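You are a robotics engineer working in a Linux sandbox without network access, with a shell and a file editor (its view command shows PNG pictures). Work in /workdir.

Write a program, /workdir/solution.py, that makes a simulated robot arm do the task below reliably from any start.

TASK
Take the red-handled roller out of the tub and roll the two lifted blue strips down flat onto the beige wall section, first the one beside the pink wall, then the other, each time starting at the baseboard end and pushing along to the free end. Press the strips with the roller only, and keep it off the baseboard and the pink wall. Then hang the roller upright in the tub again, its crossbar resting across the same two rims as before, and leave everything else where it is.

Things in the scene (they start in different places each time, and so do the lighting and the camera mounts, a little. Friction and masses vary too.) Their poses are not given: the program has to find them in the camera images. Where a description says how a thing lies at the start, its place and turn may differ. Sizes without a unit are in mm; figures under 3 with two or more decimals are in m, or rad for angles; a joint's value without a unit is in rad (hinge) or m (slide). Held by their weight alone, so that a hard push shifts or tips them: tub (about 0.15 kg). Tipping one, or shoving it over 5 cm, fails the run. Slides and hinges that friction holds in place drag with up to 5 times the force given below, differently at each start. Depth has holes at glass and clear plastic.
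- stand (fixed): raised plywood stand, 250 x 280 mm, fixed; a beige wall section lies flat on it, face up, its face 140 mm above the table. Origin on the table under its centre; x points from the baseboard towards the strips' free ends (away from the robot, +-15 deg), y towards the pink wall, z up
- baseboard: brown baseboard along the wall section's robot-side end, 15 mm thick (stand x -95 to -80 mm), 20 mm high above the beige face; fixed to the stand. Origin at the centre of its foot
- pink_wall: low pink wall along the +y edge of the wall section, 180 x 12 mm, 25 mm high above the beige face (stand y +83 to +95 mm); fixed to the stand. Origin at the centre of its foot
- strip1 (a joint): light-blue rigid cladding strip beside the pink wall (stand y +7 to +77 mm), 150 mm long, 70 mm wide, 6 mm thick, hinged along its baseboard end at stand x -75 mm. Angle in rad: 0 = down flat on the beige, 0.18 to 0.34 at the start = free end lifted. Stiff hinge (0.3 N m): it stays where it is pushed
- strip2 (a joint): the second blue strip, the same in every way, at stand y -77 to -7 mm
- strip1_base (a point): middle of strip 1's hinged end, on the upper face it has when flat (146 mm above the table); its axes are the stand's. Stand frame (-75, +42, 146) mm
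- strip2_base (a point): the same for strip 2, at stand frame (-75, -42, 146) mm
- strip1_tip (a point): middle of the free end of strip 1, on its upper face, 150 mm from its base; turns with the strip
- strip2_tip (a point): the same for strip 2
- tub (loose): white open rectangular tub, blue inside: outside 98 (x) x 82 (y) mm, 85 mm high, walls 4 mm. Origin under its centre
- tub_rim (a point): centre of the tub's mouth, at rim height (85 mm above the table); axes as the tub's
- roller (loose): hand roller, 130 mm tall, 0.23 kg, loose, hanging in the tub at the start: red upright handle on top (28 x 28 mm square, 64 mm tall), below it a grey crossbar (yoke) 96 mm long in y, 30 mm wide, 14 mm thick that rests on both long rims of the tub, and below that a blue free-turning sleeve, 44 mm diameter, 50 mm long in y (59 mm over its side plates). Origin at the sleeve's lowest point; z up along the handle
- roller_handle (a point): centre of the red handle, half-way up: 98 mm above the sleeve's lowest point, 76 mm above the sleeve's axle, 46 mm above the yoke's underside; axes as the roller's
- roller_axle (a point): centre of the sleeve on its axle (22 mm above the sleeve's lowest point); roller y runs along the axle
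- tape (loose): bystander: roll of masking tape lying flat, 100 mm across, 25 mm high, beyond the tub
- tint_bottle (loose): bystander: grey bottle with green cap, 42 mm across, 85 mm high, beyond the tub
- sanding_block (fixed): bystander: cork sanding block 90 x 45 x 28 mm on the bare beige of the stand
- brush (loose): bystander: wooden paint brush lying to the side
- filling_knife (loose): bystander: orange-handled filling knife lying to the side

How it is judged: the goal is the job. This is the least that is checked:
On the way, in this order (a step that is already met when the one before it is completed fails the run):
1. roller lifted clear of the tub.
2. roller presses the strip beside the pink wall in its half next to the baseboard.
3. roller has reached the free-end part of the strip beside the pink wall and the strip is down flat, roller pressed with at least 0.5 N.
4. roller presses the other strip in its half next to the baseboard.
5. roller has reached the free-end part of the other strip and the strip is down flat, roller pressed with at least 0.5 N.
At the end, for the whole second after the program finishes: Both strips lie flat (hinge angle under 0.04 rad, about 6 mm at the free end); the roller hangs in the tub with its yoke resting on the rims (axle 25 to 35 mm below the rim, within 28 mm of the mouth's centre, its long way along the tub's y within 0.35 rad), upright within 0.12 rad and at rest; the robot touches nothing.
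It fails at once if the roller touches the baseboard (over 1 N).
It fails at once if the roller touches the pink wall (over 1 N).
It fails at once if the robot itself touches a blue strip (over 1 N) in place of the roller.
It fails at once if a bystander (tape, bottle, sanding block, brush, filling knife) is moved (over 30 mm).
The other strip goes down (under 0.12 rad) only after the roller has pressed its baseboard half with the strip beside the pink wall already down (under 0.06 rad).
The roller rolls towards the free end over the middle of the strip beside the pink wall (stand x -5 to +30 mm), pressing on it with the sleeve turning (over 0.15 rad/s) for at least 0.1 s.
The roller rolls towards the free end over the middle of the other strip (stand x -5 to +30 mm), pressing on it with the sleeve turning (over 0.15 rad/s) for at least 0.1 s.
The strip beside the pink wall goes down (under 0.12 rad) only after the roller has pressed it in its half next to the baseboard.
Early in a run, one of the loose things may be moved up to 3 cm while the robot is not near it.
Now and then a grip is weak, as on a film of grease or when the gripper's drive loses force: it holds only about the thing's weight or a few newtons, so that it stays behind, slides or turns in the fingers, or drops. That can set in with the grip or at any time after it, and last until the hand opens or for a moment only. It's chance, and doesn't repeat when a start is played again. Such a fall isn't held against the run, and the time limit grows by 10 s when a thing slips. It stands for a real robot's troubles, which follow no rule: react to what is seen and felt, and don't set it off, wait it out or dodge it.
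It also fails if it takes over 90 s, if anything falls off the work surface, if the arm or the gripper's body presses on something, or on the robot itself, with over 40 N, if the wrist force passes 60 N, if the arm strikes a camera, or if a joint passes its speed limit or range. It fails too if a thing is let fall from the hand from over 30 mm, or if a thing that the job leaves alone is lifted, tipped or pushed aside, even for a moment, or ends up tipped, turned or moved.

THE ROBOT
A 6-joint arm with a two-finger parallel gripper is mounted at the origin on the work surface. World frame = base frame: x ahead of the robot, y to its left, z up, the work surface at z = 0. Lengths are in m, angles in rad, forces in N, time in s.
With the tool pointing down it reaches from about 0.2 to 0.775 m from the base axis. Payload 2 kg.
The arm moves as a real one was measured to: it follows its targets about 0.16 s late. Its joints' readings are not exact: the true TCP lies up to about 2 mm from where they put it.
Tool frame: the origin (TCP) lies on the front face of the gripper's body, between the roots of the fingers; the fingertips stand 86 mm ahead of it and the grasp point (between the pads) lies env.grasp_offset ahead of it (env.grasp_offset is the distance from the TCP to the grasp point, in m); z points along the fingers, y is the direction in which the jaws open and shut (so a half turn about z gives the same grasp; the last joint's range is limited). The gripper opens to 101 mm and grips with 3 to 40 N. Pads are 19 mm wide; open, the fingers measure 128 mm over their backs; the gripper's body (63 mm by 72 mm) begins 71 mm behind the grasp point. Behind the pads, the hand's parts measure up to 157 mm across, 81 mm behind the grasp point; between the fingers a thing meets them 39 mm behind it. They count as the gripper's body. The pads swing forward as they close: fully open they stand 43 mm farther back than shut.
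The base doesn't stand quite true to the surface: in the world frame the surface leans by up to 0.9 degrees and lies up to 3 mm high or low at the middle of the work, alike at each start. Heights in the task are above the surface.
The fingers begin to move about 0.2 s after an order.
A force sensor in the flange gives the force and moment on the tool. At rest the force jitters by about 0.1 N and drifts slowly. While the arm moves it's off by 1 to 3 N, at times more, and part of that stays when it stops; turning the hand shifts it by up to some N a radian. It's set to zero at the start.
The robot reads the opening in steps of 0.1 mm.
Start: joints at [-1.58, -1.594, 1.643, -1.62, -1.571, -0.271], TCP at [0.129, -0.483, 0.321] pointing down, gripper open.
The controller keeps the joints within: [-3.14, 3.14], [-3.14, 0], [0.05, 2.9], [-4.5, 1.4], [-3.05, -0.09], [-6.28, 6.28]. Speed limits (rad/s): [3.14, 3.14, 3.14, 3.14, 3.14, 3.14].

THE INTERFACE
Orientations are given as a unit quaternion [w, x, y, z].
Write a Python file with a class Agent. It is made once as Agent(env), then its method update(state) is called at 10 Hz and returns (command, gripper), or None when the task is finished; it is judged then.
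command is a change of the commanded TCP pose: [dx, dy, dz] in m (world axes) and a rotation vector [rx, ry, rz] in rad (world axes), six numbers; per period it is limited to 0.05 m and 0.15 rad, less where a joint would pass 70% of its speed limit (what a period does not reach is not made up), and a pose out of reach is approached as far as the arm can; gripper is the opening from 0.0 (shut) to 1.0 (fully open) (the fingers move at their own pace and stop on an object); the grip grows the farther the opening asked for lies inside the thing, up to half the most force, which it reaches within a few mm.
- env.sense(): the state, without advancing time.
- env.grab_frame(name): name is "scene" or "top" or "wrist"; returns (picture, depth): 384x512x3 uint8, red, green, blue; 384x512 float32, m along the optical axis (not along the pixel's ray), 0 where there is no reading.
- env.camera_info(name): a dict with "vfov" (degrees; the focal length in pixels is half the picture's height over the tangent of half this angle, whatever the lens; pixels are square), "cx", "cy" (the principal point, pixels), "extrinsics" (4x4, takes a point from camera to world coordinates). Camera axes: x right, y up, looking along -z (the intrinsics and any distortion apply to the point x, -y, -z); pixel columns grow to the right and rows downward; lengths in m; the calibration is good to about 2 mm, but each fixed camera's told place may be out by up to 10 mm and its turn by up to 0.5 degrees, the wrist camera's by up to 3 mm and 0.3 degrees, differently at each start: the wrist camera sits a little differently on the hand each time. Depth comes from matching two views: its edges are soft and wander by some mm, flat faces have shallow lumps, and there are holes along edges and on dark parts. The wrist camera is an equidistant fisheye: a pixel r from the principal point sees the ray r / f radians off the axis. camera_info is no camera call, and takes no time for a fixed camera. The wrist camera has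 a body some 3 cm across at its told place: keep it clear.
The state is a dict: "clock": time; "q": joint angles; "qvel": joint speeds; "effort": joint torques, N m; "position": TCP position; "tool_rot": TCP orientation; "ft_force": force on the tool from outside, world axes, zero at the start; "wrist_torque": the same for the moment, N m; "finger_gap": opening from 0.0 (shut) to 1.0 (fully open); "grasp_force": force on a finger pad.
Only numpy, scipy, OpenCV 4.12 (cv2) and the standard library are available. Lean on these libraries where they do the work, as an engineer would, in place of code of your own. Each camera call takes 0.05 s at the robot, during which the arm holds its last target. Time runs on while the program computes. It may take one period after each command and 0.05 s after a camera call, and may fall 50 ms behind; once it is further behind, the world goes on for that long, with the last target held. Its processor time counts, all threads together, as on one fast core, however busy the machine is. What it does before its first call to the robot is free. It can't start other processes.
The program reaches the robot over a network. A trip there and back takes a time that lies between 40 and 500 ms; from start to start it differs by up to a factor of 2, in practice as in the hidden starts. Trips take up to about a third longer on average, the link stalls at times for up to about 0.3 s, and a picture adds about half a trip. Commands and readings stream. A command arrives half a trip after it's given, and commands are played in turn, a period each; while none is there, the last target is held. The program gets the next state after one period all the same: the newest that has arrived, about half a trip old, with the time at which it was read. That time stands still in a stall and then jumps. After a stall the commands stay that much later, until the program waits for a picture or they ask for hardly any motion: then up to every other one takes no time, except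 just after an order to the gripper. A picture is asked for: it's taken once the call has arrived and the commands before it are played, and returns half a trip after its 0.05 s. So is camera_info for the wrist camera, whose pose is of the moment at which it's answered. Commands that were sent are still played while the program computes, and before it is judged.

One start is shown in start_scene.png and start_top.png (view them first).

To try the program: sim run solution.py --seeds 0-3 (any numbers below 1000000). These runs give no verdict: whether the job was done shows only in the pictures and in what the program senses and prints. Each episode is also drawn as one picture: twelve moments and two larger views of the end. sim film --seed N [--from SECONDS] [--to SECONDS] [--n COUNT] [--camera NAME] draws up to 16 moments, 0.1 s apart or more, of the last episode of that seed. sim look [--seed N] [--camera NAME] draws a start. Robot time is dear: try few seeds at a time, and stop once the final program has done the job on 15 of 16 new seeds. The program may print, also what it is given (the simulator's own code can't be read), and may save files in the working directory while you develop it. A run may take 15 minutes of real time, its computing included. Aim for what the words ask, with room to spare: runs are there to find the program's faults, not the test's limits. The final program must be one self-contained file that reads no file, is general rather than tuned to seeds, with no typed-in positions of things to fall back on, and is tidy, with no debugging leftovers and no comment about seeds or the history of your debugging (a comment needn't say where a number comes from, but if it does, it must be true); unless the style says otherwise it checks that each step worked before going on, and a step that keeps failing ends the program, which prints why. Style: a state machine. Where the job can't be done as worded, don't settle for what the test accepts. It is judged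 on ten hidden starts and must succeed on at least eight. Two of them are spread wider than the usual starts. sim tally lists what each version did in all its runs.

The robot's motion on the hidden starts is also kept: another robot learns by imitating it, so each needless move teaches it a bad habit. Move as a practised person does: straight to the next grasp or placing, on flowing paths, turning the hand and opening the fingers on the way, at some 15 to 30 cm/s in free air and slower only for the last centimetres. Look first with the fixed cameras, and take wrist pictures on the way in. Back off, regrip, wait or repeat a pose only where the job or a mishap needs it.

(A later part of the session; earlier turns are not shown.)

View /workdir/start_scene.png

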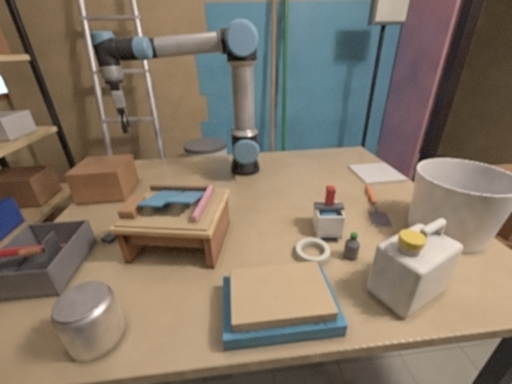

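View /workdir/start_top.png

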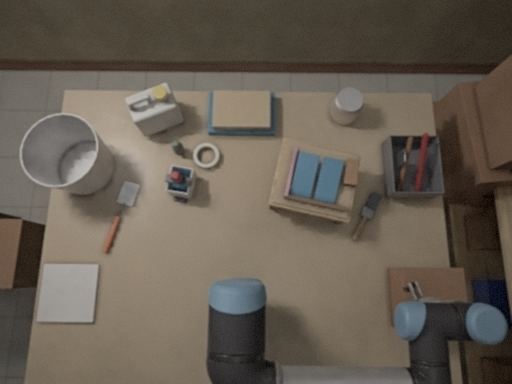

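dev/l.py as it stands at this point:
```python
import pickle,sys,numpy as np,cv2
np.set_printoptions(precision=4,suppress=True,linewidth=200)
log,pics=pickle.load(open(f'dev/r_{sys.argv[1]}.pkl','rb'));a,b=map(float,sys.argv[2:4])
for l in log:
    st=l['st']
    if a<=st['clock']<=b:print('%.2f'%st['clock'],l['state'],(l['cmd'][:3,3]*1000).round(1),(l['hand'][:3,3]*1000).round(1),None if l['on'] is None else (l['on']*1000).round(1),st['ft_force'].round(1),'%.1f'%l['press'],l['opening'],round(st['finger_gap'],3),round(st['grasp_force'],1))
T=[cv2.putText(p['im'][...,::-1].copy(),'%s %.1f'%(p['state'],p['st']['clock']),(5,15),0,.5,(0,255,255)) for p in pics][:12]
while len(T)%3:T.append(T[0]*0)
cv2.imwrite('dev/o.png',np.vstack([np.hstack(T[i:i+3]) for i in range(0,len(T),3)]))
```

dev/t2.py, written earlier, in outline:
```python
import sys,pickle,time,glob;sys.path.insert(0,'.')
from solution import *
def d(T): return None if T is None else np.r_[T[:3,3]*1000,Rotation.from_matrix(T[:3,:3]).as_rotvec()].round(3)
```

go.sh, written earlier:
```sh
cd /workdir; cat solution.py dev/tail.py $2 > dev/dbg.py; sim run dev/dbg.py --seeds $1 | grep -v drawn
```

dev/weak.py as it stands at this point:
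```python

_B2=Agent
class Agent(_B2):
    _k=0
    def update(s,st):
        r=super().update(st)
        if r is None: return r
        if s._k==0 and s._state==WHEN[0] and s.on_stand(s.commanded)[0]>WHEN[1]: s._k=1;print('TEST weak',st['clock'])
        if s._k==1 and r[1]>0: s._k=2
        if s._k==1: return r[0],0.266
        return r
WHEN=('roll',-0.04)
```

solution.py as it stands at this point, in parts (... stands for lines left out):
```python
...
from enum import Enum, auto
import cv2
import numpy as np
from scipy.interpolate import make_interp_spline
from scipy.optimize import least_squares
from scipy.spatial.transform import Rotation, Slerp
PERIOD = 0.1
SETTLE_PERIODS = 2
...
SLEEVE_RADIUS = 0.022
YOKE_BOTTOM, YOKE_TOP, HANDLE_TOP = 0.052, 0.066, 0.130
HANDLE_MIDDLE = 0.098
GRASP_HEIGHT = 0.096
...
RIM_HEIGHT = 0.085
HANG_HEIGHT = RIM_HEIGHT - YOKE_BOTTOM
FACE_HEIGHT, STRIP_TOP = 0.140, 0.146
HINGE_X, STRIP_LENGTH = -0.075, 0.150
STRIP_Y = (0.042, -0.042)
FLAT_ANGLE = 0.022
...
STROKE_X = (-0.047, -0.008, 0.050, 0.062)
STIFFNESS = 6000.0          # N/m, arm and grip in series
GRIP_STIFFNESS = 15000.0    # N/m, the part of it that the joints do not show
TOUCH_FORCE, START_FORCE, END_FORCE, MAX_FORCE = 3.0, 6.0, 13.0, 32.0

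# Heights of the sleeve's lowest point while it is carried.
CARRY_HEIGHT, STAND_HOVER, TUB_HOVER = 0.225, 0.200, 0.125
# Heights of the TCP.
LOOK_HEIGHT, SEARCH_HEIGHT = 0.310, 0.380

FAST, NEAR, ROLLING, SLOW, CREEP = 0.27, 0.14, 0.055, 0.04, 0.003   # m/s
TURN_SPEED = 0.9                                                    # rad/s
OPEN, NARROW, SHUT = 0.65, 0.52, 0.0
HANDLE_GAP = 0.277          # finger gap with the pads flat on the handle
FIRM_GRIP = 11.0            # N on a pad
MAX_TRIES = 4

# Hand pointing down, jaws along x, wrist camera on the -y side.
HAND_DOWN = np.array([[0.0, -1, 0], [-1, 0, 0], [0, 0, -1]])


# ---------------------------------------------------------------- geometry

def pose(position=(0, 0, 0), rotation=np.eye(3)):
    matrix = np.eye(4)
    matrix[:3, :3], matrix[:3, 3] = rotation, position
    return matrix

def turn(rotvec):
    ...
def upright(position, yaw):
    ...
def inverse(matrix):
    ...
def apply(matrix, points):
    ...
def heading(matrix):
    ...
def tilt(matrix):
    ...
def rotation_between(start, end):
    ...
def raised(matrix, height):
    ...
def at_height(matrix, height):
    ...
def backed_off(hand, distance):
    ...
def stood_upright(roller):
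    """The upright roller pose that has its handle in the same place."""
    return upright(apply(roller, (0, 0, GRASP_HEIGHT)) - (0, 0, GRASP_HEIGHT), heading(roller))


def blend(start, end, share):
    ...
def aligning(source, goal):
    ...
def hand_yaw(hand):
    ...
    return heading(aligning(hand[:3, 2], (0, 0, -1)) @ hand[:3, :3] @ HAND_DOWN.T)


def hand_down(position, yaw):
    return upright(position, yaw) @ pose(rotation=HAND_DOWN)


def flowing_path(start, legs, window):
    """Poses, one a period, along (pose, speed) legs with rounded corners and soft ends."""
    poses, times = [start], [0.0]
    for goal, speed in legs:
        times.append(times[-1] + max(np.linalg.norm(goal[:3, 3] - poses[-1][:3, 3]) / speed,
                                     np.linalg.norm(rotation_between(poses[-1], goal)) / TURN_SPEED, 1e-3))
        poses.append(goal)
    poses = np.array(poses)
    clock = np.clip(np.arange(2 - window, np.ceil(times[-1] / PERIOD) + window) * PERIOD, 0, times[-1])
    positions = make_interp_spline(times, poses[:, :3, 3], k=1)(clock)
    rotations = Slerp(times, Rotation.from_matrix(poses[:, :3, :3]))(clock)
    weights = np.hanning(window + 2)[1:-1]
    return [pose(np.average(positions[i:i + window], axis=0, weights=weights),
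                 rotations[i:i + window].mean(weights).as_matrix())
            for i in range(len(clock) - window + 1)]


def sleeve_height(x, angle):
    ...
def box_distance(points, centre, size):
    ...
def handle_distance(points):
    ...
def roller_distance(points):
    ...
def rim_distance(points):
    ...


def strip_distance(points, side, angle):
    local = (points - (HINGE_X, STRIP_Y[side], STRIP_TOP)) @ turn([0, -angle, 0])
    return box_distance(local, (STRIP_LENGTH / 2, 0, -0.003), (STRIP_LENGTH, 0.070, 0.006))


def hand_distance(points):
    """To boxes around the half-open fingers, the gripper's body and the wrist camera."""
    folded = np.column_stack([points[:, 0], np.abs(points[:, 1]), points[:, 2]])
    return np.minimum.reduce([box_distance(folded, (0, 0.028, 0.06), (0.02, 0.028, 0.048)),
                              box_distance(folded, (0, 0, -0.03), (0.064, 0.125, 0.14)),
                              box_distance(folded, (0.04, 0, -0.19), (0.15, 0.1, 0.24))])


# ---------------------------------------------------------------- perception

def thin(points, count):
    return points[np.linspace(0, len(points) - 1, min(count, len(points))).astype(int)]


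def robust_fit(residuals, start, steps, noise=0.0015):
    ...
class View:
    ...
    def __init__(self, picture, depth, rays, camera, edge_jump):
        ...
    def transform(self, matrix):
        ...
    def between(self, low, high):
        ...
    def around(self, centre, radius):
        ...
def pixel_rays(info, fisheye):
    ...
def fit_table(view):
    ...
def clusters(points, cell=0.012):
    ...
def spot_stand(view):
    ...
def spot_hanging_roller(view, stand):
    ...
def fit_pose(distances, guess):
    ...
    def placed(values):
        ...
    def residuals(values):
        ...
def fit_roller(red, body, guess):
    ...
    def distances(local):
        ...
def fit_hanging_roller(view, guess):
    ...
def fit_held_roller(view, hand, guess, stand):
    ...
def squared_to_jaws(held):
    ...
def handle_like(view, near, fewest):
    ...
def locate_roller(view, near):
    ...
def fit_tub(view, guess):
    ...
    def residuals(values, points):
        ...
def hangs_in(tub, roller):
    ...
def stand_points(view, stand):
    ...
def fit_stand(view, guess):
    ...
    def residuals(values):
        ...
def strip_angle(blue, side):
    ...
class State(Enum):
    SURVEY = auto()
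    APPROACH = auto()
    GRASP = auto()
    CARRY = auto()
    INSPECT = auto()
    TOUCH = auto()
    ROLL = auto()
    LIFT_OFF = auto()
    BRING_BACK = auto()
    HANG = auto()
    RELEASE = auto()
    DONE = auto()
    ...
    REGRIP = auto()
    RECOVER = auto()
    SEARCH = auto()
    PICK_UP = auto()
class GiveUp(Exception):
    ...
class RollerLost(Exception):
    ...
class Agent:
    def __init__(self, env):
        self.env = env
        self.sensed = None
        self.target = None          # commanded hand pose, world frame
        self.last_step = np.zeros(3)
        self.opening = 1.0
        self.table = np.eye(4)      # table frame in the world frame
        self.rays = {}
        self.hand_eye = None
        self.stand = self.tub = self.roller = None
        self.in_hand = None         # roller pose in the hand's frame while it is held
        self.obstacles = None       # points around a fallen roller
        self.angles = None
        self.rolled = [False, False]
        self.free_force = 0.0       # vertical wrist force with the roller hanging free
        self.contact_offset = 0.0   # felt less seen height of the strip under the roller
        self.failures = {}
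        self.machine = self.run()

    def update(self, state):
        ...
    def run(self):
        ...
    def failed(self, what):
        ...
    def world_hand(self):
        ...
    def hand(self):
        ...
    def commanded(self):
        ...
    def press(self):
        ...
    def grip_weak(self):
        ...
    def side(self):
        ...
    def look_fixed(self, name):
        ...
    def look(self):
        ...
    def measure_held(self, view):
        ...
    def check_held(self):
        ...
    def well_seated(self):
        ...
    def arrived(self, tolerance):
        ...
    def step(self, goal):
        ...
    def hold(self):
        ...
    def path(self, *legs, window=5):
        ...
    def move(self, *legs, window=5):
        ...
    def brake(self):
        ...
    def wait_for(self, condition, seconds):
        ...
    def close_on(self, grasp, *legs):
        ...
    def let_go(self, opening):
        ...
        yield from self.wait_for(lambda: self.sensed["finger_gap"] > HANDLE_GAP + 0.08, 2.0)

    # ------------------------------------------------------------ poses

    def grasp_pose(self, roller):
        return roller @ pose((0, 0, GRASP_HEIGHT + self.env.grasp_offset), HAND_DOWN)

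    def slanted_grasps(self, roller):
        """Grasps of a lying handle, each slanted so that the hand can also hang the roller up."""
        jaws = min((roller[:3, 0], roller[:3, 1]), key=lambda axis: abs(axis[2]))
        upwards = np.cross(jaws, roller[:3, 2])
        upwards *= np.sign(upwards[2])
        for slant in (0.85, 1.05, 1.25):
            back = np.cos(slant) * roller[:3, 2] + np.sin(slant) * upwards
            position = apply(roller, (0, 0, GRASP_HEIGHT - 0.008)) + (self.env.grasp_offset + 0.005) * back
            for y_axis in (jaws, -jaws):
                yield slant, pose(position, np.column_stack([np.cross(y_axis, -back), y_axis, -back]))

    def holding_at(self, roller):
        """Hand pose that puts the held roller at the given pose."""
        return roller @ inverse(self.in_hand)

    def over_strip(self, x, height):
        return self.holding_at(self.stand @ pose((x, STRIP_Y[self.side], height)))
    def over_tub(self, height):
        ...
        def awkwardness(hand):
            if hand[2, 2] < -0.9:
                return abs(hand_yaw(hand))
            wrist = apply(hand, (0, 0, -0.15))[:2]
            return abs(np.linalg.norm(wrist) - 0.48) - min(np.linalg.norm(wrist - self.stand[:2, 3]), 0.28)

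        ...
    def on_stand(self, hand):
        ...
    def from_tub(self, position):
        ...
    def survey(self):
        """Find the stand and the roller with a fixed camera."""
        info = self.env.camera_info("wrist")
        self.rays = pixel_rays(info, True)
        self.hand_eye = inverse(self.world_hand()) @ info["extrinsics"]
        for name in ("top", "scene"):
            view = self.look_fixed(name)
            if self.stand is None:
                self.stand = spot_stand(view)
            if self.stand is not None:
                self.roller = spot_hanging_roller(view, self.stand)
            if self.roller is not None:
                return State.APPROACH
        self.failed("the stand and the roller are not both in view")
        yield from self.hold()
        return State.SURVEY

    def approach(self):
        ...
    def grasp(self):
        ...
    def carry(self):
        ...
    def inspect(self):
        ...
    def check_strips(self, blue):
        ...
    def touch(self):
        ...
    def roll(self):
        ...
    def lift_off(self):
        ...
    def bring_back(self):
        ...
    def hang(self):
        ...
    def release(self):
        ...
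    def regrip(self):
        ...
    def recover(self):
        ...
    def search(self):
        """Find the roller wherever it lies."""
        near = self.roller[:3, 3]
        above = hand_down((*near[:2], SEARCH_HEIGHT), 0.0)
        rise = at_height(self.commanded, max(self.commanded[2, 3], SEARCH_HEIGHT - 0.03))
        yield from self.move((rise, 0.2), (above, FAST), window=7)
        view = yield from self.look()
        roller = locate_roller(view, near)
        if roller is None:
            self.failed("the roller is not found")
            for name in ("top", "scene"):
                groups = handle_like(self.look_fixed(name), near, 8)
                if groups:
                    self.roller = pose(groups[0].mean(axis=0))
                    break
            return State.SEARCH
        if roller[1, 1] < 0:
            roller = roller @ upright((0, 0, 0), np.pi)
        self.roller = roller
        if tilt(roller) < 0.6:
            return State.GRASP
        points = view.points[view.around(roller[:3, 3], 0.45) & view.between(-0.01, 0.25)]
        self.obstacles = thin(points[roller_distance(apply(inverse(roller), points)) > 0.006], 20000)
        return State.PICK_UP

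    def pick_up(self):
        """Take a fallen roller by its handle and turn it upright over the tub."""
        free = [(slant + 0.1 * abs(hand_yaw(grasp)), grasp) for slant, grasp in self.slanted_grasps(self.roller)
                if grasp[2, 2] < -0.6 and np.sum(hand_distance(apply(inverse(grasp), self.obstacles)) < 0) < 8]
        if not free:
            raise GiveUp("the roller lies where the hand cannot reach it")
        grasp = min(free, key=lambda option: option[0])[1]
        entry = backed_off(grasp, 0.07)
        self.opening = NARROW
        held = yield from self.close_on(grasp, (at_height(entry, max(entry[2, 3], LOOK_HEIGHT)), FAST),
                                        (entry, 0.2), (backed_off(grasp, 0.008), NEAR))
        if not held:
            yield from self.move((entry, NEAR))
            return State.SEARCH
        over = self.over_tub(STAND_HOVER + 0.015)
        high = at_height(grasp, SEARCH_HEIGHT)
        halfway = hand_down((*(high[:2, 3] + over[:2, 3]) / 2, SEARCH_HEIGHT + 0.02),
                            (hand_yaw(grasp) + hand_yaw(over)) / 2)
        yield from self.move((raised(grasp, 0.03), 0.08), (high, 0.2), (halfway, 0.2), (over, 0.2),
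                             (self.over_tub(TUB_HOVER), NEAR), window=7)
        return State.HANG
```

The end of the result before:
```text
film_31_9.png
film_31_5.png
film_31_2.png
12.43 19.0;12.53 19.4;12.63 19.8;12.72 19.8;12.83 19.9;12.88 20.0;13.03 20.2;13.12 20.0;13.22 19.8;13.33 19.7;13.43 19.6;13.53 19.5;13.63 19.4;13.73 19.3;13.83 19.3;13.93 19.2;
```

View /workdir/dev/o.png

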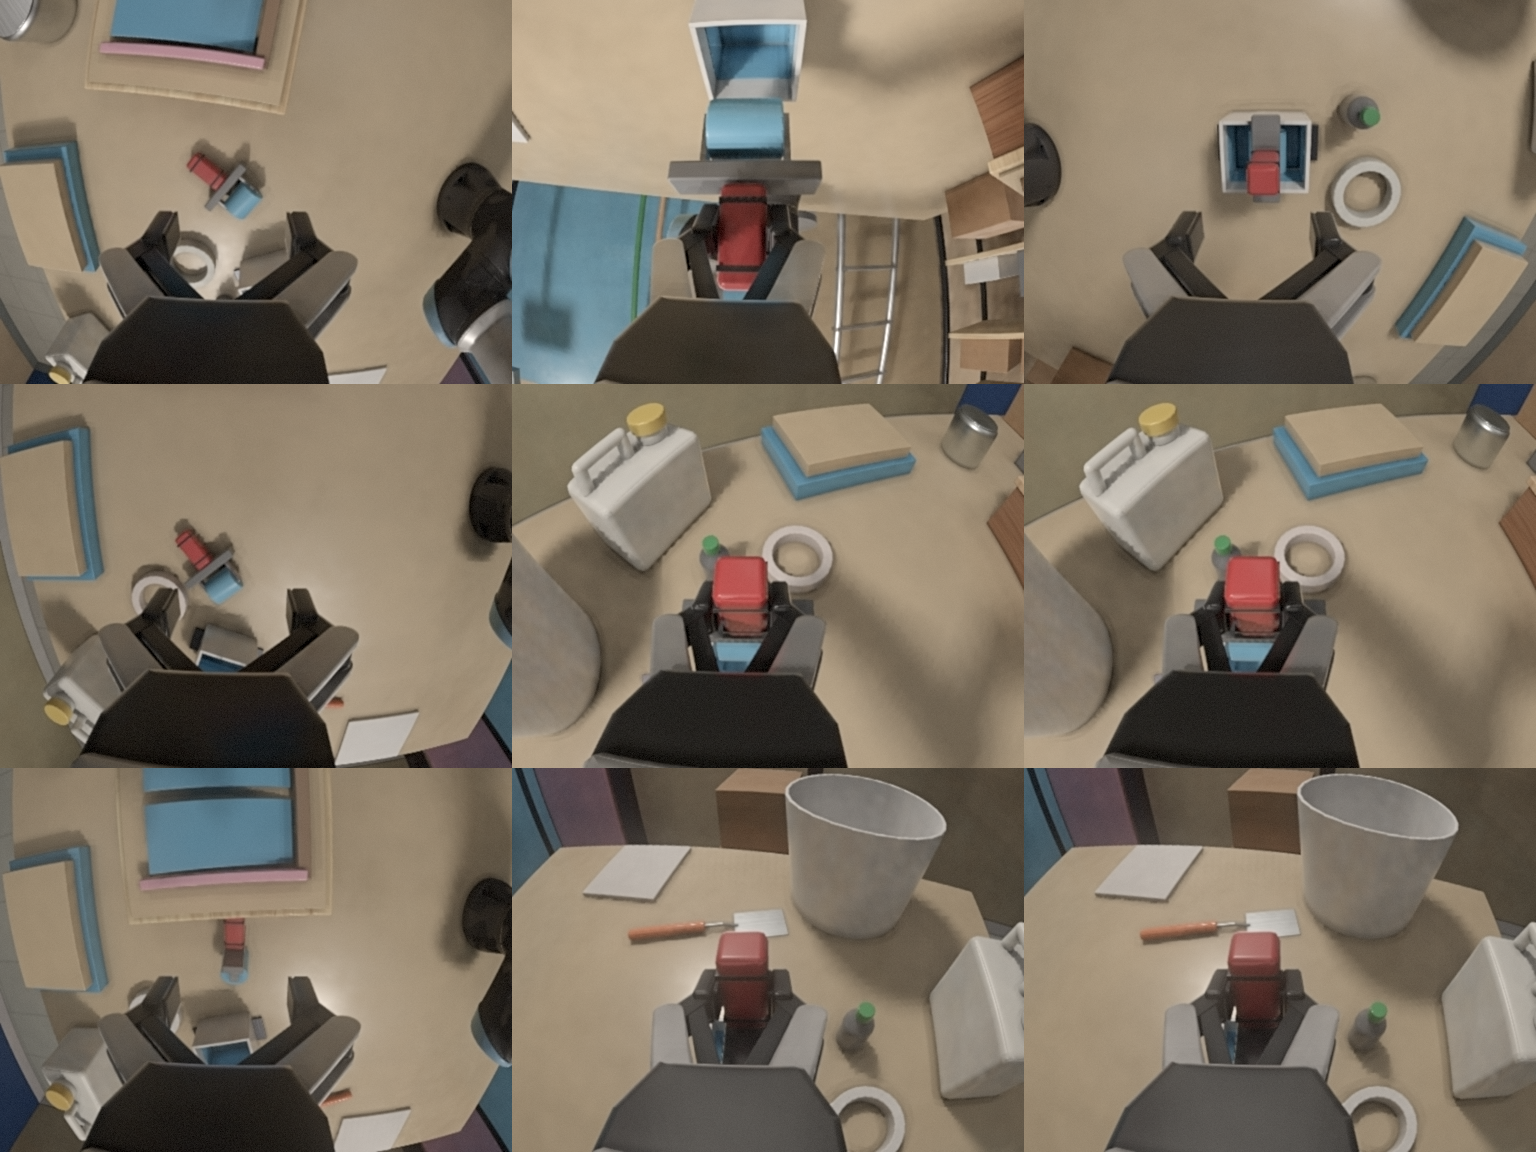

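```bash
cd /workdir; python3 - <<'E'
s=open('solution.py').read()
def rep(a,b):
    global s
    assert s.count(a)==1,a
    s=s.replace(a,b)
rep('''each slanted so that the hand can also hang the roller up."""''','''slanted so that the hand can also hang the roller up.

        The wrist camera is on the sleeve's side, from where it sees both roller and tub.
        """''')
rep("for slant in (0.85, 1.05, 1.25):","for slant in (0.85, 1.0, 1.15):")
rep('''            for y_axis in (jaws, -jaws):
                yield slant, pose(position, np.column_stack([np.cross(y_axis, -back), y_axis, -back]))
''','''            camera_side = np.cos(slant) * upwards - np.sin(slant) * roller[:3, 2]
            yield pose(position, np.column_stack([camera_side, np.cross(camera_side, back), -back]))
''')
rep('''        free = [(slant + 0.1 * abs(hand_yaw(grasp)), grasp) for slant, grasp in self.slanted_grasps(self.roller)
                if grasp[2, 2] < -0.6 and np.sum(hand_distance(apply(inverse(grasp), self.obstacles)) < 0) < 8]
        if not free:
            raise GiveUp("the roller lies where the hand cannot reach it")
        grasp = min(free, key=lambda option: option[0])[1]
''','''        for grasp in self.slanted_grasps(self.roller):
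            if grasp[2, 2] < -0.6 and np.sum(hand_distance(apply(inverse(grasp), self.obstacles)) < 0) < 8:
                break
        else:
            raise GiveUp("the roller lies where the hand cannot reach it")
''')
rep('''    """The upright roller pose that has its handle in the same place."""
    return upright(apply(roller, (0, 0, GRASP_HEIGHT)) - (0, 0, GRASP_HEIGHT), heading(roller))''','''    """The upright roller pose, facing away from the robot, that has its handle in the same place."""
    return upright(apply(roller, (0, 0, GRASP_HEIGHT)) - (0, 0, GRASP_HEIGHT), np.arctan(np.tan(heading(roller))))''')
open('solution.py','w').write(s)
E
sed -i 's/return r\[0\],0.266/return r[0],0.277/' dev/weak.py
sed 's/DIST=0.10/DIST=0.28/' dev/drop.py > dev/drop2.py
sh dev/go.sh 12-13 dev/weak.py | cut -c1-200;  sh dev/go.sh 5,9 dev/drop.py | cut -c1-200; sh dev/go.sh 0,8 dev/drop2.py | cut -c1-200
```

```text
seed 12: ran (36.47 s, 0.26 s of it while the program computed)
  peaks (forces smoothed over 0.04 s; joint_speed as a share of its limit): {'wrist_N': 17.93, 'joint_speed': 0.32}
  printed:
    id 546c
    4.6 approach roller [519.564 207.692  32.205   0.      0.     -0.347] tub [513.56  211.34    0.      0.      0.     -0.304]
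    10.6 inspect held [ 2.032 -1.272 -0.62  -0.004 -0.     0.   ] ang [0.228 0.204] gap 0.274 gf 18.2
    12.5 touch offset -1.0
    TEST weak 12.6583
    13.4 roll F 5 8 12 15 16 17 18 17 15
    13.4 s: the grip gives way on the strip.
    14.5 regrip q [-0.779 -1.541  1.568 -1.594 -1.556  0.928] gap 0.314
    16.0 inspect held [ 0.376 -1.897 -7.506 -0.011 -0.     0.   ] ang [0.206 0.203] gap 0.279 gf 18.8
    17.8 touch offset -1.4
    20.2 roll F 5 8 11 13 15 15 17 18 16 16 14 13 11 11 11 10 9 8 8 8 7 13 18 19
    22.3 inspect held [ 1.038 -1.705 -7.025 -0.009  0.     0.   ] ang [-0.003  0.203] gap 0.274 gf 18.2
    24.0 touch offset -1.0
    26.4 roll F 5 8 11 14 14 16 17 20 19 16 15 15 12 12 11 12 11 10 10 9 9 8 13 15
    27.9 inspect held [ 0.824 -1.9   -7.068 -0.012  0.     0.   ] ang [ 0.006 -0.   ] gap 0.274 gf 18.2
    33.1 hang held [ 1.681 -1.574 -7.021 -0.008  0.     0.   ] ang [ 0.006 -0.   ] gap 0.274 gf 18.2 tub [513.508 210.325   0.      0.      0.     -0.308] F -0.1 z 36.3
    Done: both strips are flat and the roller hangs in the tub.
seed 13: ran (35.98 s, 0.33 s of it while the program computed)
  peaks (forces smoothed over 0.04 s; joint_speed as a share of its limit): {'wrist_N': 20.12, 'joint_speed': 0.32}
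  printed:
    id df9b
    4.6 approach roller [533.642 144.684  32.244   0.      0.     -0.446] tub [528.983 146.05    0.      0.      0.     -0.396]
    10.0 inspect held [-0.505 -0.935 -0.81  -0.01   0.    -0.   ] ang [0.25  0.295] gap 0.274 gf 18.2
    12.0 touch offset -1.3
    TEST weak 12.175
    12.9 roll F 4 7 7 7 7 7 6 9 12
    12.9 s: the grip gives way on the strip.
    14.0 regrip q [-0.56  -1.559  1.58  -1.582 -1.555  1.108] gap 0.314
    15.5 inspect held [-0.439 -1.136 -4.397 -0.022 -0.    -0.   ] ang [0.235 0.294] gap 0.274 gf 18.7
    17.4 touch offset -1.5
    19.8 roll F 6 9 12 15 16 17 17 16 13 12 11 10 9 9 9 8 8 7 8 8 7 15 18 20
    22.1 inspect held [-0.624 -1.349 -4.106 -0.021 -0.    -0.   ] ang [-0.006  0.291] gap 0.274 gf 18.2
    24.1 touch offset -1.5
    26.5 roll F 4 7 10 13 16 17 18 20 18 17 14 15 13 11 12 10 10 10 9 8 8 9 8 17
    28.0 inspect held [-0.646 -1.034 -4.125 -0.019 -0.    -0.   ] ang [0.006 0.005] gap 0.274 gf 18.2
    32.5 hang held [-0.965 -1.245 -4.164 -0.021 -0.    -0.   ] ang [0.006 0.005] gap 0.274 gf 18.2 tub [529.204 146.262   0.      0.      0.     -0.4  ] F 0.4 z 34.7
    Done: both strips are flat and the roller hangs in the tub.
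2 run
seed 5: ran (53.87 s, 0.38 s of it while the program computed)
  peaks (forces smoothed over 0.04 s; joint_speed as a share of its limit): {'wrist_N': 16.87, 'joint_speed': 0.33}
  printed:
    id a289
    4.8 approach roller [539.853 299.055  33.188   0.      0.     -0.362] tub [532.069 299.62    0.      0.      0.     -0.365]
    TEST drop 8.1667
    9.2 s: the roller left the hand.
    11.0 search roller [515.841 176.368  21.56    0.745   1.517  -0.695] tilt 1.64
    21.5 pick_up q [ 0.622 -1.457  1.995 -2.675 -2.243  3.93 ] gap 0.273
    23.4 hang held [ -0.497 -74.439  30.68   -0.664   0.664   1.467] ang None gap 0.273 gf 19.6 tub [531.817 304.536   0.      0.      0.     -0.366] F 1.1 z 34.5
    27.9 approach roller [528.823 302.045  33.101   0.      0.     -0.345] tub [531.54  299.254   0.      0.      0.     -0.366]
    34.5 inspect held [ 0.575  0.398  0.085  0.001  0.    -0.   ] ang [0.304 0.214] gap 0.274 gf 18.1
    35.8 touch offset 0.2
    38.3 roll F 5 7 9 11 11 10 10 8 7 7 6 5 5 5 6 6 6 4 4 5 4 4 7 15 17
    40.4 inspect held [ 0.464  0.523  0.108  0.001 -0.    -0.   ] ang [-0.001  0.214] gap 0.274 gf 18.1
    41.6 touch offset 0.3
    43.9 roll F 5 7 9 11 11 12 13 14 16 15 14 13 12 10 11 10 9 10 9 8 8 11 14
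    45.2 inspect held [ 0.624  0.793  0.201  0.005 -0.    -0.   ] ang [0.013 0.008] gap 0.274 gf 18.2
    50.6 hang held [ 0.523  0.618  0.115  0.002 -0.    -0.   ] ang [0.013 0.008] gap 0.274 gf 18.2 tub [531.699 299.581   0.      0.      0.     -0.37 ] F 0.1 z 35.8
    Done: both strips are flat and the roller hangs in the tub.
seed 9: ran (12.28 s, 0.39 s of it while the program computed)
  peaks (forces smoothed over 0.04 s; joint_speed as a share of its limit): {'wrist_N': 3.03, 'joint_speed': 0.27}
  printed:
    id 39b9
    4.7 approach roller [525.819 250.439  32.364   0.      0.      0.211] tub [522.358 246.146   0.      0.      0.      0.209]
    TEST drop 7.9583
    9.0 s: the roller left the hand.
    10.6 search roller [474.673  90.6    20.982   0.471   1.591  -0.45 ] tilt 1.64
    Stopped in PICK_UP: the roller lies where the hand cannot reach it.
2 run
seed 0: ran (12.14 s, 0.25 s of it while the program computed)
  peaks (forces smoothed over 0.04 s; joint_speed as a share of its limit): {'wrist_N': 3.18, 'joint_speed': 0.27}
  printed:
    id 8d37
    3.7 approach roller [513.966 -97.565  31.834   0.      0.      0.283] tub [516.528 -96.992   0.      0.      0.      0.302]
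    TEST drop 7.8667
    8.8 s: the roller left the hand.
    10.6 search roller [484.412 250.815 173.238  -0.006   1.637  -0.397] tilt 1.62
    Stopped in PICK_UP: the roller lies where the hand cannot reach it.
seed 8: stopped at 14.49 s: the force at the wrist passed 60 N (14.49 s, 0.19 s of it while the program computed)
  peaks (forces smoothed over 0.04 s; joint_speed as a share of its limit): {'wrist_N': 60.12, 'joint_speed': 0.55}
  printed:
    id 20f0
    4.0 approach roller [ 562.116 -141.881   33.048    0.       0.       0.035] tub [ 557.368 -141.275    0.       0.       0.       0.059]
    TEST drop 8.2
    9.3 s: the roller left the hand.
    10.8 search roller [496.032 189.164 174.01   -0.04    1.512  -0.209] tilt 1.51
2 run
```

```bash
cd /workdir; python3 - <<'E'
import pickle,cv2,numpy as np
R=[]
for k in('39b9','8d37'):
    log,pics=pickle.load(open(f'dev/r_{k}.pkl','rb'));R.append(pics[2]['im'][...,::-1])
cv2.imwrite('dev/o.png',np.hstack(R))
E
sim film --seed 8 --from 11 --to 14.5 --n 8;python3 dev/l.py 546c 13.2 15 | cut -c1-150; python3 - <<'E'
import pickle,cv2,numpy as np
R=[]
for k in('39b9','8d37'):
    log,pics=pickle.load(open(f'/workdir/dev/r_{k}.pkl','rb'));R.append(pics[2]['im'][...,::-1])
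cv2.imwrite('/workdir/dev/o.png',np.hstack(R))
E
ls -t pics | head -4
```

View /workdir/dev/o.png

```text
picture: /workdir/pics/part_2_8.png
13.27 roll [ 456.9 -252.9  324.4] [ 430.4 -249.2  320.6] [-29.6  41.9 154.8] [-4.9  4.3 12.8] 15.1 0.0 0.274 20.0
13.38 regrip [ 456.9 -252.9  326.4] [ 436.3 -250.1  321.4] [-23.7  41.8 155.7] [-4.   2.5  7.3] 9.7 0.0 0.279 5.1
13.47 regrip [ 456.9 -252.9  326.4] [ 441.7 -250.9  322.5] [-18.2  41.8 156.7] [-5.   2.4  9.3] 11.7 0.327 0.28 5.5
13.57 regrip [ 456.9 -252.9  326.4] [ 447.1 -251.6  323.5] [-12.7  41.8 157.8] [-3.6  1.9  8.9] 11.3 0.327 0.28 5.3
13.67 regrip [ 456.9 -252.9  326.4] [ 452.1 -252.3  324.4] [ -7.8  41.8 158.6] [-4.   1.8  7.6] 10.0 0.327 0.28 5.0
13.78 regrip [ 456.9 -252.9  326.4] [ 455.4 -252.7  325.4] [ -4.5  42.  159.6] [-2.   1.7 -0.2] 2.1 0.327 0.279 3.3
13.88 regrip [ 456.9 -252.9  326.4] [ 456.4 -252.8  325.8] [ -3.6  42.1 160.1] [-1.4  1.6 -1.6] 0.7 0.327 0.279 2.2
13.97 regrip [ 456.9 -252.9  326.4] [ 456.8 -252.9  326.3] [ -3.1  42.  160.5] [-1.1  1.3  0.4] 2.8 0.0 0.325 0.0
14.07 regrip [ 456.9 -252.9  326.4] [ 456.8 -252.9  326.3] [ -3.2  42.  160.5] [-1.   1.1  0.7] 3.1 0.0 0.328 1.3
14.18 regrip [ 456.9 -252.9  326.4] [ 456.8 -252.9  326.3] [ -3.1  42.1 160.5] [-1.9  1.1 -0.4] 1.9 0.0 0.328 1.5
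14.28 regrip [ 456.9 -252.9  326.4] [ 456.8 -252.9  326.3] [ -3.1  42.  160.5] [-1.6  1.3 -0.4] 2.0 0.0 0.328 1.5
14.38 regrip [ 456.9 -252.9  326.4] [ 456.8 -252.9  326.3] [ -3.1  42.  160.5] [-1.7  1.3 -0.2] 2.1 0.0 0.328 1.5
14.47 lift_off [ 456.3 -252.8  327.4] [ 456.8 -252.9  326.7] [ -3.   41.9 160.9] [-2.9  1.8  5.1] 7.5 0.0 0.314 15.7
14.57 lift_off [ 453.8 -252.5  331.4] [ 456.8 -252.9  326.7] [ -3.   41.9 160.9] [-2.6  1.6  5.1] 7.4 0.0 0.313 15.7
14.68 lift_off [ 448.8 -251.8  339.2] [ 456.8 -252.9  326.7] [ -3.   41.9 160.9] [-2.6  1.4  4.8] 7.1 0.0 0.313 15.7
14.77 lift_off [ 441.3 -250.7  349.4] [ 456.8 -252.9  326.7] [ -3.1  41.9 161. ] [-2.7  1.5  4.6] 6.9 0.0 0.313 15.7
14.88 lift_off [ 432.  -249.5  358.3] [ 456.4 -252.8  327.1] [ -3.5  42.  161.3] [-1.8  1.1 -0.6] 1.8 0.0 0.31 15.9
14.96 lift_off [ 422.9 -248.2  363.5] [ 455.3 -252.6  328.5] [ -4.7  42.1 162.7] [-1.4  0.4 -2.7] -0.3 0.0 0.301 16.4
part_2_8.png
film_37_8.png
film_37_0.png
film_35_9.png
```

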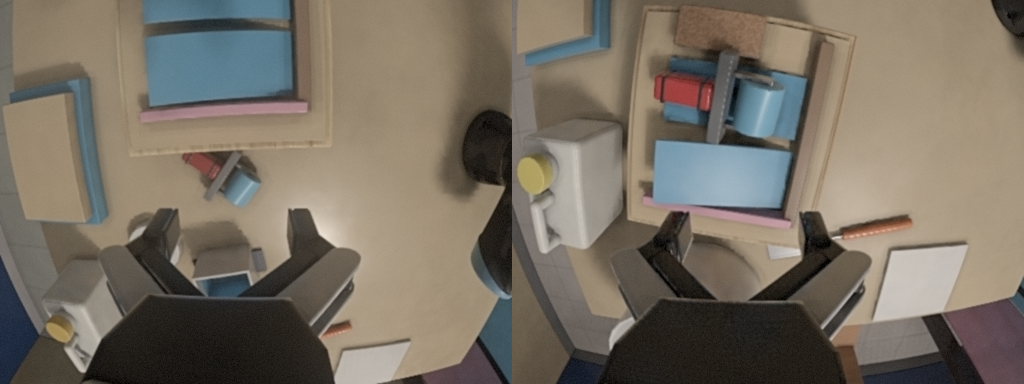

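View /workdir/pics/part_2_8.png

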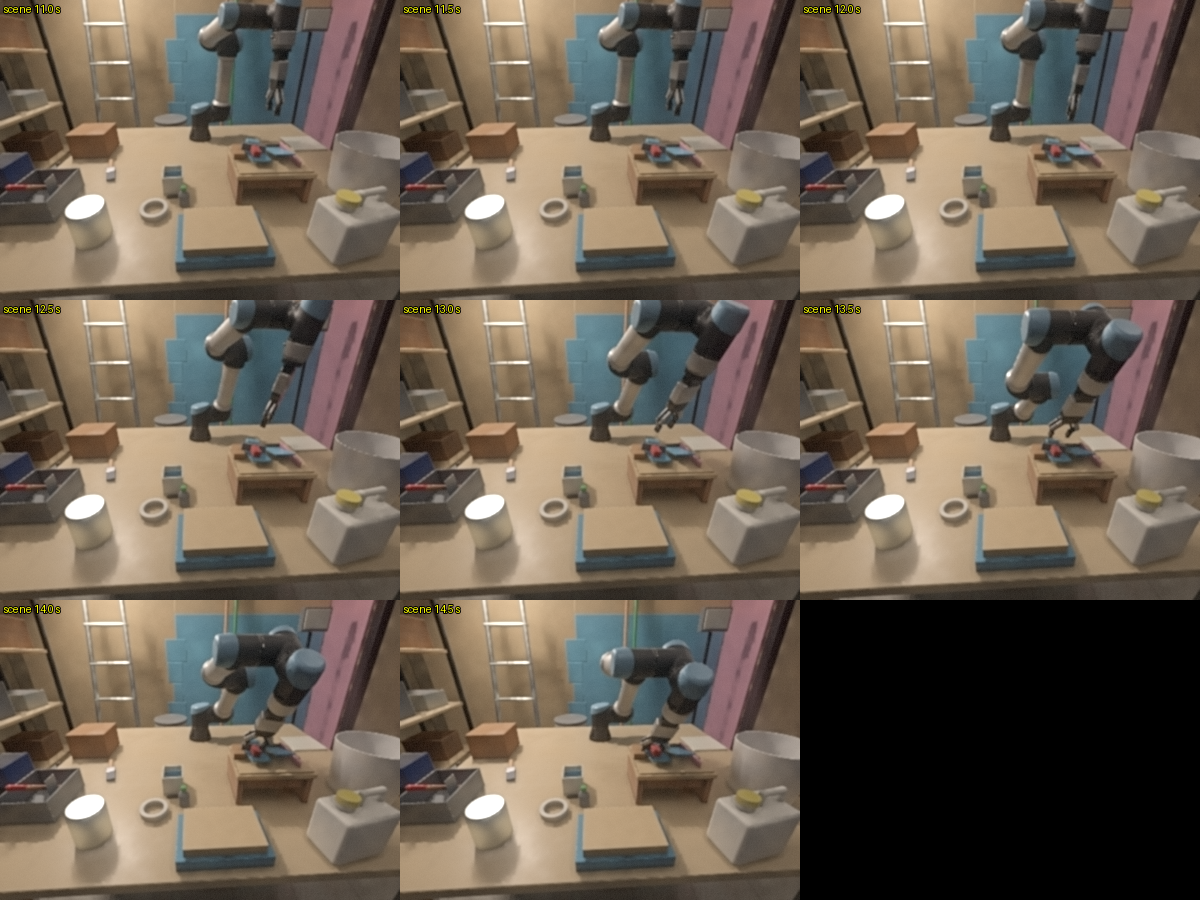

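```bash
cd /workdir; cat > dev/t3.py <<'E'
from t2 import *
import types
def span(hand):
    wrist=apply(hand,(0,0,-0.247));out=np.sqrt(wrist[0]**2+wrist[1]**2-.1333**2);b=np.arctan2(wrist[1],wrist[0])-np.arctan2(.1333,out)
    u=np.array([np.cos(b),np.sin(b),0]);t=np.array([hand[:3,2]@u,hand[2,2]]);t/=np.linalg.norm(t)
    return np.hypot(out+.0997*t[1],wrist[2]-.1625-.0997*t[0])
for k in('cfa6','a289'):
    log,_=pickle.load(open(f'dev/r_{k}.pkl','rb'));e=[]
    for l in log[::5]:
        st=l['st'];h=pose(st['position'],Rotation.from_quat(st['tool_rot'],scalar_first=True).as_matrix());e.append(span(h)-np.sqrt(.425**2+.3922**2+2*.425*.3922*np.cos(st['q'][2])))
    print('model err',np.min(e),np.max(e), np.array([l['st']['q'] for l in log]).min(0),np.array([l['st']['q'] for l in log]).max(0))
a=Agent(types.SimpleNamespace(grasp_offset=.0712))
for k in('39b9','8d37','cdd1'):
    for p,hand,v in views(f'dev/r_{k}.pkl'):
        if p['state']=='search':
            r=locate_roller(v,hand[:3,3]);pts=v.points[v.around(r[:3,3],.45)&v.between(-.01,.25)];pts=pts[roller_distance(apply(inverse(r),pts))>.006]
            for g in a.slanted_grasps(r):
                L=apply(inverse(g),pts);m=hand_distance(L)<0;print(k,g[2,2].round(2),span(g).round(3),m.sum(),L[m].mean(0) if m.any() else '',L[m].std(0) if m.any() else '')
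E
python3 dev/t3.py
```

```text
model err -3.876825388482441e-05 0.0004353801788102851 [-1.58  -2.077  0.683 -1.923 -1.795 -1.861] [ 0.194 -0.829  2.069 -0.536 -1.41   3.288]
model err 2.9385114486135677e-07 0.0006135422745153218 [-1.58  -2.007  0.709 -2.933 -2.301 -0.271] [ 0.735 -0.842  2.091 -0.697 -1.139  4.059]
39b9 -0.7 0.678 1076 [ 0.017 -0.036 -0.079] [0.01  0.015 0.01 ]
39b9 -0.8 0.642 1866 [ 0.005 -0.039 -0.073] [0.016 0.015 0.013]
39b9 -0.88 0.603 1837 [-0.004 -0.039 -0.065] [0.017 0.015 0.011]
8d37 -0.69 0.814 104 [0.009 0.055 0.037] [0.002 0.005 0.002]
8d37 -0.78 0.788 128 [0.003 0.055 0.037] [0.002 0.005 0.002]
8d37 -0.86 0.758 138 [-0.002  0.055  0.037] [0.003 0.005 0.002]
cdd1 -0.96 0.432 1426 [-0.025  0.003 -0.014] [0.004 0.036 0.004]
cdd1 -0.99 0.43 164 [-0.03   0.027 -0.003] [0.001 0.026 0.002]
cdd1 -1.0 0.432 0
```

```bash
cd /workdir; python3 - <<'E'
s=open('solution.py').read()
def rep(a,b):
    global s
    assert s.count(a)==1,a
    s=s.replace(a,b)
def cut(a,b,new):
    global s
    i=s.index(a);j=s.index(b,i) if b else len(s)
    s=s[:i]+new+s[j:]
rep("LOOK_HEIGHT, SEARCH_HEIGHT = 0.310, 0.380","LOOK_HEIGHT, SEARCH_HEIGHT = 0.310, 0.400")
rep("MAX_TRIES = 4\n","""MAX_TRIES = 4

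# Angles between hand and handle for taking up a fallen roller: those with which
# it can be hung up directly, and those that only serve to move it.
HANGING_SLANTS = (0.85, 1.0, 1.15)
MOVING_SLANTS = (1.35, 1.57, 1.8, 2.05, 2.3)
""")
rep("def flowing_path",'''def within_reach(hand):
    """Whether the elbow is neither stretched nor folded up for this hand pose."""
    shoulder_height, side_offset, wrist_link, tool_length = 0.1625, 0.1333, 0.0997, 0.247
    wrist = backed_off(hand, tool_length)[:3, 3]
    outwards = np.sqrt(max(wrist[:2] @ wrist[:2] - side_offset ** 2, 0))
    bearing = np.arctan2(wrist[1], wrist[0]) - np.arctan2(side_offset, outwards)
    lean = np.arctan2(hand[:2, 2] @ (np.cos(bearing), np.sin(bearing)), -hand[2, 2])
    span = np.hypot(outwards - wrist_link * np.cos(lean), wrist[2] - shoulder_height - wrist_link * np.sin(lean))
    return outwards > 0.12 and 0.22 < span < 0.80


def flowing_path''')
cut("def hand_distance","# ---------------------------------------------------------------- perception",'''def lowest_point(roller):
    """Height of the lowest point of a roller in any attitude."""
    x, y, z = roller[2, :3]
    handle = HANDLE_TOP * z - 0.014 * (abs(x) + abs(y))
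    yoke = min(YOKE_BOTTOM * z, YOKE_TOP * z) - 0.015 * abs(x) - 0.048 * abs(y)
    sleeve = SLEEVE_RADIUS * (z - np.hypot(x, z)) - 0.03 * abs(y)
    return roller[2, 3] + min(handle, yoke, sleeve)


def hand_fits(hand, obstacles):
    """Whether the arm reaches the pose, with pads, links, body and camera clear of the points."""
    if not within_reach(hand):
        return False
    local = apply(inverse(hand), obstacles)
    local = local[np.abs(local[:, 1]) < 0.065]
    local[:, 1] = np.abs(local[:, 1])
    parts = (((0, 0.028, 0.06), (0.02, 0.028, 0.048)), ((0, 0, 0.012), (0.036, 0.124, 0.066)),
             ((0, 0, -0.05), (0.07, 0.08, 0.1)), ((0.03, 0, -0.19), (0.16, 0.1, 0.24)))
    return sum(np.sum(box_distance(local, *part) < 0) for part in parts) < 6


def way_down(grasp):
    """Two poses that lead from above to a slanted grasp: hand still vertical, hand slanted."""
    entry = raised(grasp, 0.06)
    return hand_down((*grasp[:2, 3], max(entry[2, 3] + 0.05, LOOK_HEIGHT)), hand_yaw(grasp)), entry


def way_is_clear(grasp, obstacles):
    above, entry = way_down(grasp)
    return grasp[2, 2] < -0.6 and all(
        hand_fits(hand, obstacles) for hand in (grasp, blend(grasp, entry, 0.5), entry, blend(entry, above, 0.5)))


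''')
cut("    def slanted_grasps","    def holding_at",'''    def slanted_grasp(self, roller, slants, obstacles):
        """The first free grasp of a lying handle, or None.

        The wrist camera is on the sleeve's side, from where it sees both roller and tub.
        """
        jaws = min((roller[:3, 0], roller[:3, 1]), key=lambda axis: abs(axis[2]))
        upwards = np.cross(jaws, roller[:3, 2])
        upwards *= np.sign(upwards[2])
        for slant in slants:
            back = np.cos(slant) * roller[:3, 2] + np.sin(slant) * upwards
            camera_side = np.cos(slant) * upwards - np.sin(slant) * roller[:3, 2]
            grasp = pose(apply(roller, (0, 0, GRASP_HEIGHT - 0.006)) + (self.env.grasp_offset + 0.005) * back,
                         np.column_stack([camera_side, np.cross(camera_side, back), -back]))
            if way_is_clear(grasp, obstacles):
                return grasp
        return None

    def clear_place(self, grasp):
        """Hand pose that lays the roller on bare table where it can be taken for hanging, or None."""
        handle = apply(self.roller, (0, 0, YOKE_TOP))
        spots = [radius * np.array([np.cos(bearing), np.sin(bearing), 0])
                 for radius in (0.28, 0.35, 0.42, 0.5) for bearing in np.arange(-1.0, 1.01, 0.2)]
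        things = self.clutter[self.clutter[:, 2] > 0.012]
        for spot in sorted(spots, key=lambda spot: np.linalg.norm(spot - handle)):
            if np.sum(np.linalg.norm(things[:, :2] - spot[:2], axis=1) < 0.1) > 5:
                continue
            for yaw in (0, 0.8, -0.8, 1.6, -1.6):
                shift = upright(spot, yaw) @ pose(-handle)
                shift = raised(shift, 0.002 - lowest_point(shift @ self.roller))
                if (abs(hand_yaw(grasp) + yaw) < 3 and way_is_clear(shift @ grasp, things)
                        and self.slanted_grasp(shift @ self.roller, HANGING_SLANTS[:1], things) is not None):
                    return shift @ grasp
        return None

''')
rep('''            wrist = apply(hand, (0, 0, -0.15))[:2]
''','''            if not within_reach(at_height(hand, LOOK_HEIGHT)):
                return np.inf
            wrist = apply(hand, (0, 0, -0.15))[:2]
''')
rep("        self.obstacles = None       # points around a fallen roller\n","        self.clutter = None         # points of all that stood on the table at the start\n        self.obstacles = None       # points around a fallen roller\n")
rep('''            if self.roller is not None:
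                return State.APPROACH''','''            if self.roller is not None:
                self.clutter = view.points[view.between(0, 0.25) & view.around((0, 0), 0.9)]
                return State.APPROACH''')
rep('''            view = self.look_fixed(name)
            if self.stand is None''','''            view = self.look_fixed(name)
            if self.stand is None''')
cut("    def pick_up",None,'''    def pick_up(self):
        """Take a fallen roller by its handle; turn it upright over the tub, or first move it to a better place."""
        grasp, place = self.slanted_grasp(self.roller, HANGING_SLANTS, self.obstacles), None
        if grasp is None:
            self.failed("the roller lies awkwardly")
            grasp = self.slanted_grasp(self.roller, MOVING_SLANTS, self.obstacles)
            place = None if grasp is None else self.clear_place(grasp)
            if place is None:
                raise GiveUp("the roller lies where the hand cannot get at it")
        above, entry = way_down(grasp)
        self.opening = NARROW
        if not (yield from self.close_on(grasp, (above, FAST), (entry, 0.2), (raised(grasp, 0.008), NEAR))):
            yield from self.move((entry, NEAR), (above, 0.2))
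            return State.SEARCH
        goal = self.over_tub(TUB_HOVER) if place is None else place
        high = at_height(above, SEARCH_HEIGHT)
        over = hand_down((*goal[:2, 3], SEARCH_HEIGHT), hand_yaw(goal))
        halfway = hand_down((high[:3, 3] + over[:3, 3]) / 2, (hand_yaw(grasp) + hand_yaw(goal)) / 2)
        legs = [(entry, 0.1), (above, 0.2), (high, 0.2), (halfway, FAST), (over, FAST)]
        if place is None:
            yield from self.move(*legs, (raised(goal, 0.05), 0.2), (goal, NEAR), window=7)
            return State.HANG
        above, entry = way_down(place)
        yield from self.move(*legs, (above, 0.2), (entry, 0.2), (raised(place, 0.01), NEAR), (place, SLOW))
        self.roller = place @ self.in_hand
        yield from self.let_go(NARROW)
        yield from self.move((entry, NEAR), (above, 0.2))
        return State.SEARCH
''')
rep("            for y_axis" if False else '''        rise = at_height(self.commanded, max(self.commanded[2, 3], SEARCH_HEIGHT - 0.03))''','''        rise = at_height(self.commanded, max(self.commanded[2, 3], LOOK_HEIGHT))''')
open('solution.py','w').write(s)
E
cat > dev/t3.py <<'E'
from t2 import *
import types
a=Agent(types.SimpleNamespace(grasp_offset=.0712))
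for k in('39b9','8d37','cdd1','cfa6','a289'):
    p=pickle.load(open(f'dev/r_{k}.pkl','rb'))[1][0];v=View(p['im'],p['dep'],pixel_rays(p['info'],False),p['info']['extrinsics'],np.inf);v.transform(inverse(fit_table(v)));a.clutter=v.points[v.between(0,.25)&v.around((0,0),.9)]
    for p,hand,v in views(f'dev/r_{k}.pkl'):
        if p['state']=='search':
            t=time.time();r=a.roller=locate_roller(v,hand[:3,3]);pts=v.points[v.around(r[:3,3],.45)&v.between(-.01,.25)];pts=thin(pts[roller_distance(apply(inverse(r),pts))>.006],20000)
            ok=[s for s in HANGING_SLANTS+MOVING_SLANTS if a.slanted_grasp(r,[s],pts) is not None];print(k,ok,lowest_point(r).round(4))
            if ok: print('  ',d(a.clear_place(a.slanted_grasp(r,ok[-1:],pts))),time.time()-t)
E
OMP_NUM_THREADS=1 python3 dev/t3.py;  sh dev/go.sh 0,8 dev/drop2.py | cut -c1-200
```

```text
39b9 [1.8, 2.05, 2.3] -0.0028
   [467.717  94.834  79.703  -0.273   2.469   0.083] 0.3006885051727295
8d37 [1.8, 2.05] 0.143
   [300.259 213.006  94.678   1.339   2.5    -0.628] 0.3371715545654297
cdd1 [1.15, 1.35, 1.57, 1.8] -0.0072
   [506.331 117.639 126.824   2.568   0.983  -0.849] 0.2887272834777832
cfa6 [1.0, 1.15, 1.35, 1.57, 1.8, 2.05, 2.3] -0.0019
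   [477.369  -2.68   79.585  -0.136   2.478   0.051] 0.3157496452331543
a289 [0.85, 1.0, 1.15, 1.35, 1.57, 1.8, 2.05] -0.0021
   [486.313 104.335  89.117   1.221   2.482  -0.254] 0.3029184341430664
seed 0: ran (68.48 s, 0.5 s of it while the program computed)
  peaks (forces smoothed over 0.04 s; joint_speed as a share of its limit): {'wrist_N': 18.17, 'joint_speed': 0.41}
  printed:
    id 275c
    3.7 approach roller [513.966 -97.565  31.834   0.      0.      0.283] tub [516.528 -96.992   0.      0.      0.      0.302]
    TEST drop 7.85
    8.8 s: the roller left the hand.
    10.5 search roller [484.995 251.294 173.438  -0.003   1.639  -0.405] tilt 1.62
    10.5 s: the roller lies awkwardly.
    21.1 pick_up q [ 0.212 -1.904  1.975 -1.61  -1.608  4.379] gap 0.520
    25.2 search roller [251.112 251.325  23.793   0.824   1.48   -0.765] tilt 1.64
    36.3 pick_up q [-0.968 -1.944  2.319 -2.262 -0.765  2.013] gap 0.273
    38.2 hang held [ -1.08  -66.671  27.804  -0.666   0.666   1.466] ang None gap 0.273 gf 18.2 tub [513.382 -96.107   0.      0.      0.      0.301] F 0.4 z 36.3
    42.7 approach roller [516.945 -97.693  31.97    0.      0.      0.298] tub [516.394 -97.099   0.      0.      0.      0.298]
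    48.6 inspect held [-0.711 -0.334 -1.081 -0.006  0.     0.   ] ang [ 0.296 -0.003] gap 0.273 gf 19.2
    50.5 touch offset -1.5
    52.9 roll F 4 7 9 9 12 13 14 17 16 14 13 12 11 10 9 10 10 9 9 10 9 8 7 10
    55.0 inspect held [ 0.522 -0.788 -1.095 -0.01  -0.     0.   ] ang [-0.007 -0.007] gap 0.273 gf 19.2
    57.0 touch offset -1.7
    59.3 roll F 5 7 9 11 9 10 10 12 15 16 18 19 21 21 21 20 18 16 15 13 12 11 11
    60.8 inspect held [ 0.329 -0.971 -1.137 -0.013 -0.     0.   ] ang [-0.013 -0.01 ] gap 0.273 gf 19.2
    65.1 hang held [ 0.16  -0.892 -1.007 -0.012 -0.     0.   ] ang [-0.013 -0.01 ] gap 0.273 gf 19.2 tub [516.407 -96.956   0.      0.      0.      0.3  ] F -0.4 z 36.6
    Done: both strips are flat and the roller hangs in the tub.
seed 8: ran (52.68 s, 0.34 s of it while the program computed)
  peaks (forces smoothed over 0.04 s; joint_speed as a share of its limit): {'wrist_N': 18.29, 'joint_speed': 0.41}
  printed:
    id a1d5
    4.0 approach roller [ 561.843 -141.859   33.061    0.       0.       0.026] tub [ 557.324 -141.276    0.       0.       0.       0.059]
    TEST drop 8.2
    9.3 s: the roller left the hand.
    10.9 search roller [494.422 189.03  174.26   -0.07    1.52   -0.179] tilt 1.52
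    20.0 pick_up q [-0.932 -1.794  2.415 -2.881 -0.792  2.45 ] gap 0.273
    22.3 hang held [  1.095 -77.015  42.436  -0.78    0.78    1.426] ang None gap 0.273 gf 19.5 tub [ 554.643 -141.191    0.       0.       0.       0.046] F 0.0 z 35.4
    27.1 approach roller [ 552.663 -140.857   33.024    0.       0.       0.085] tub [ 556.871 -142.197    0.       0.       0.       0.051]
    33.0 inspect held [ 2.169  0.359 -0.126 -0.    -0.     0.   ] ang [0.277 0.13 ] gap 0.276 gf 18.0
    34.5 touch offset -0.3
    36.9 roll F 3 5 7 10 9 9 8 6 7 7 5 4 3 4 3 5 4 4 4 3 3 3 13 16
    39.1 inspect held [ 2.377  0.352 -0.135 -0.001  0.     0.   ] ang [-0.005  0.127] gap 0.276 gf 18.0
    40.7 touch offset -0.3
    43.2 roll F 5 7 11 13 16 15 15 17 18 19 17 16 14 14 12 12 10 11 10 9 8 8 11 13 15
    44.8 inspect held [2.535 0.511 0.074 0.    0.    0.   ] ang [ 0.002 -0.   ] gap 0.274 gf 18.1
    49.2 hang held [ 2.285  0.304 -0.023 -0.001  0.     0.   ] ang [ 0.002 -0.   ] gap 0.274 gf 18.1 tub [ 557.007 -141.93     0.       0.       0.       0.054] F -1.0 z 35.8
    Done: both strips are flat and the roller hangs in the tub.
2 run
```

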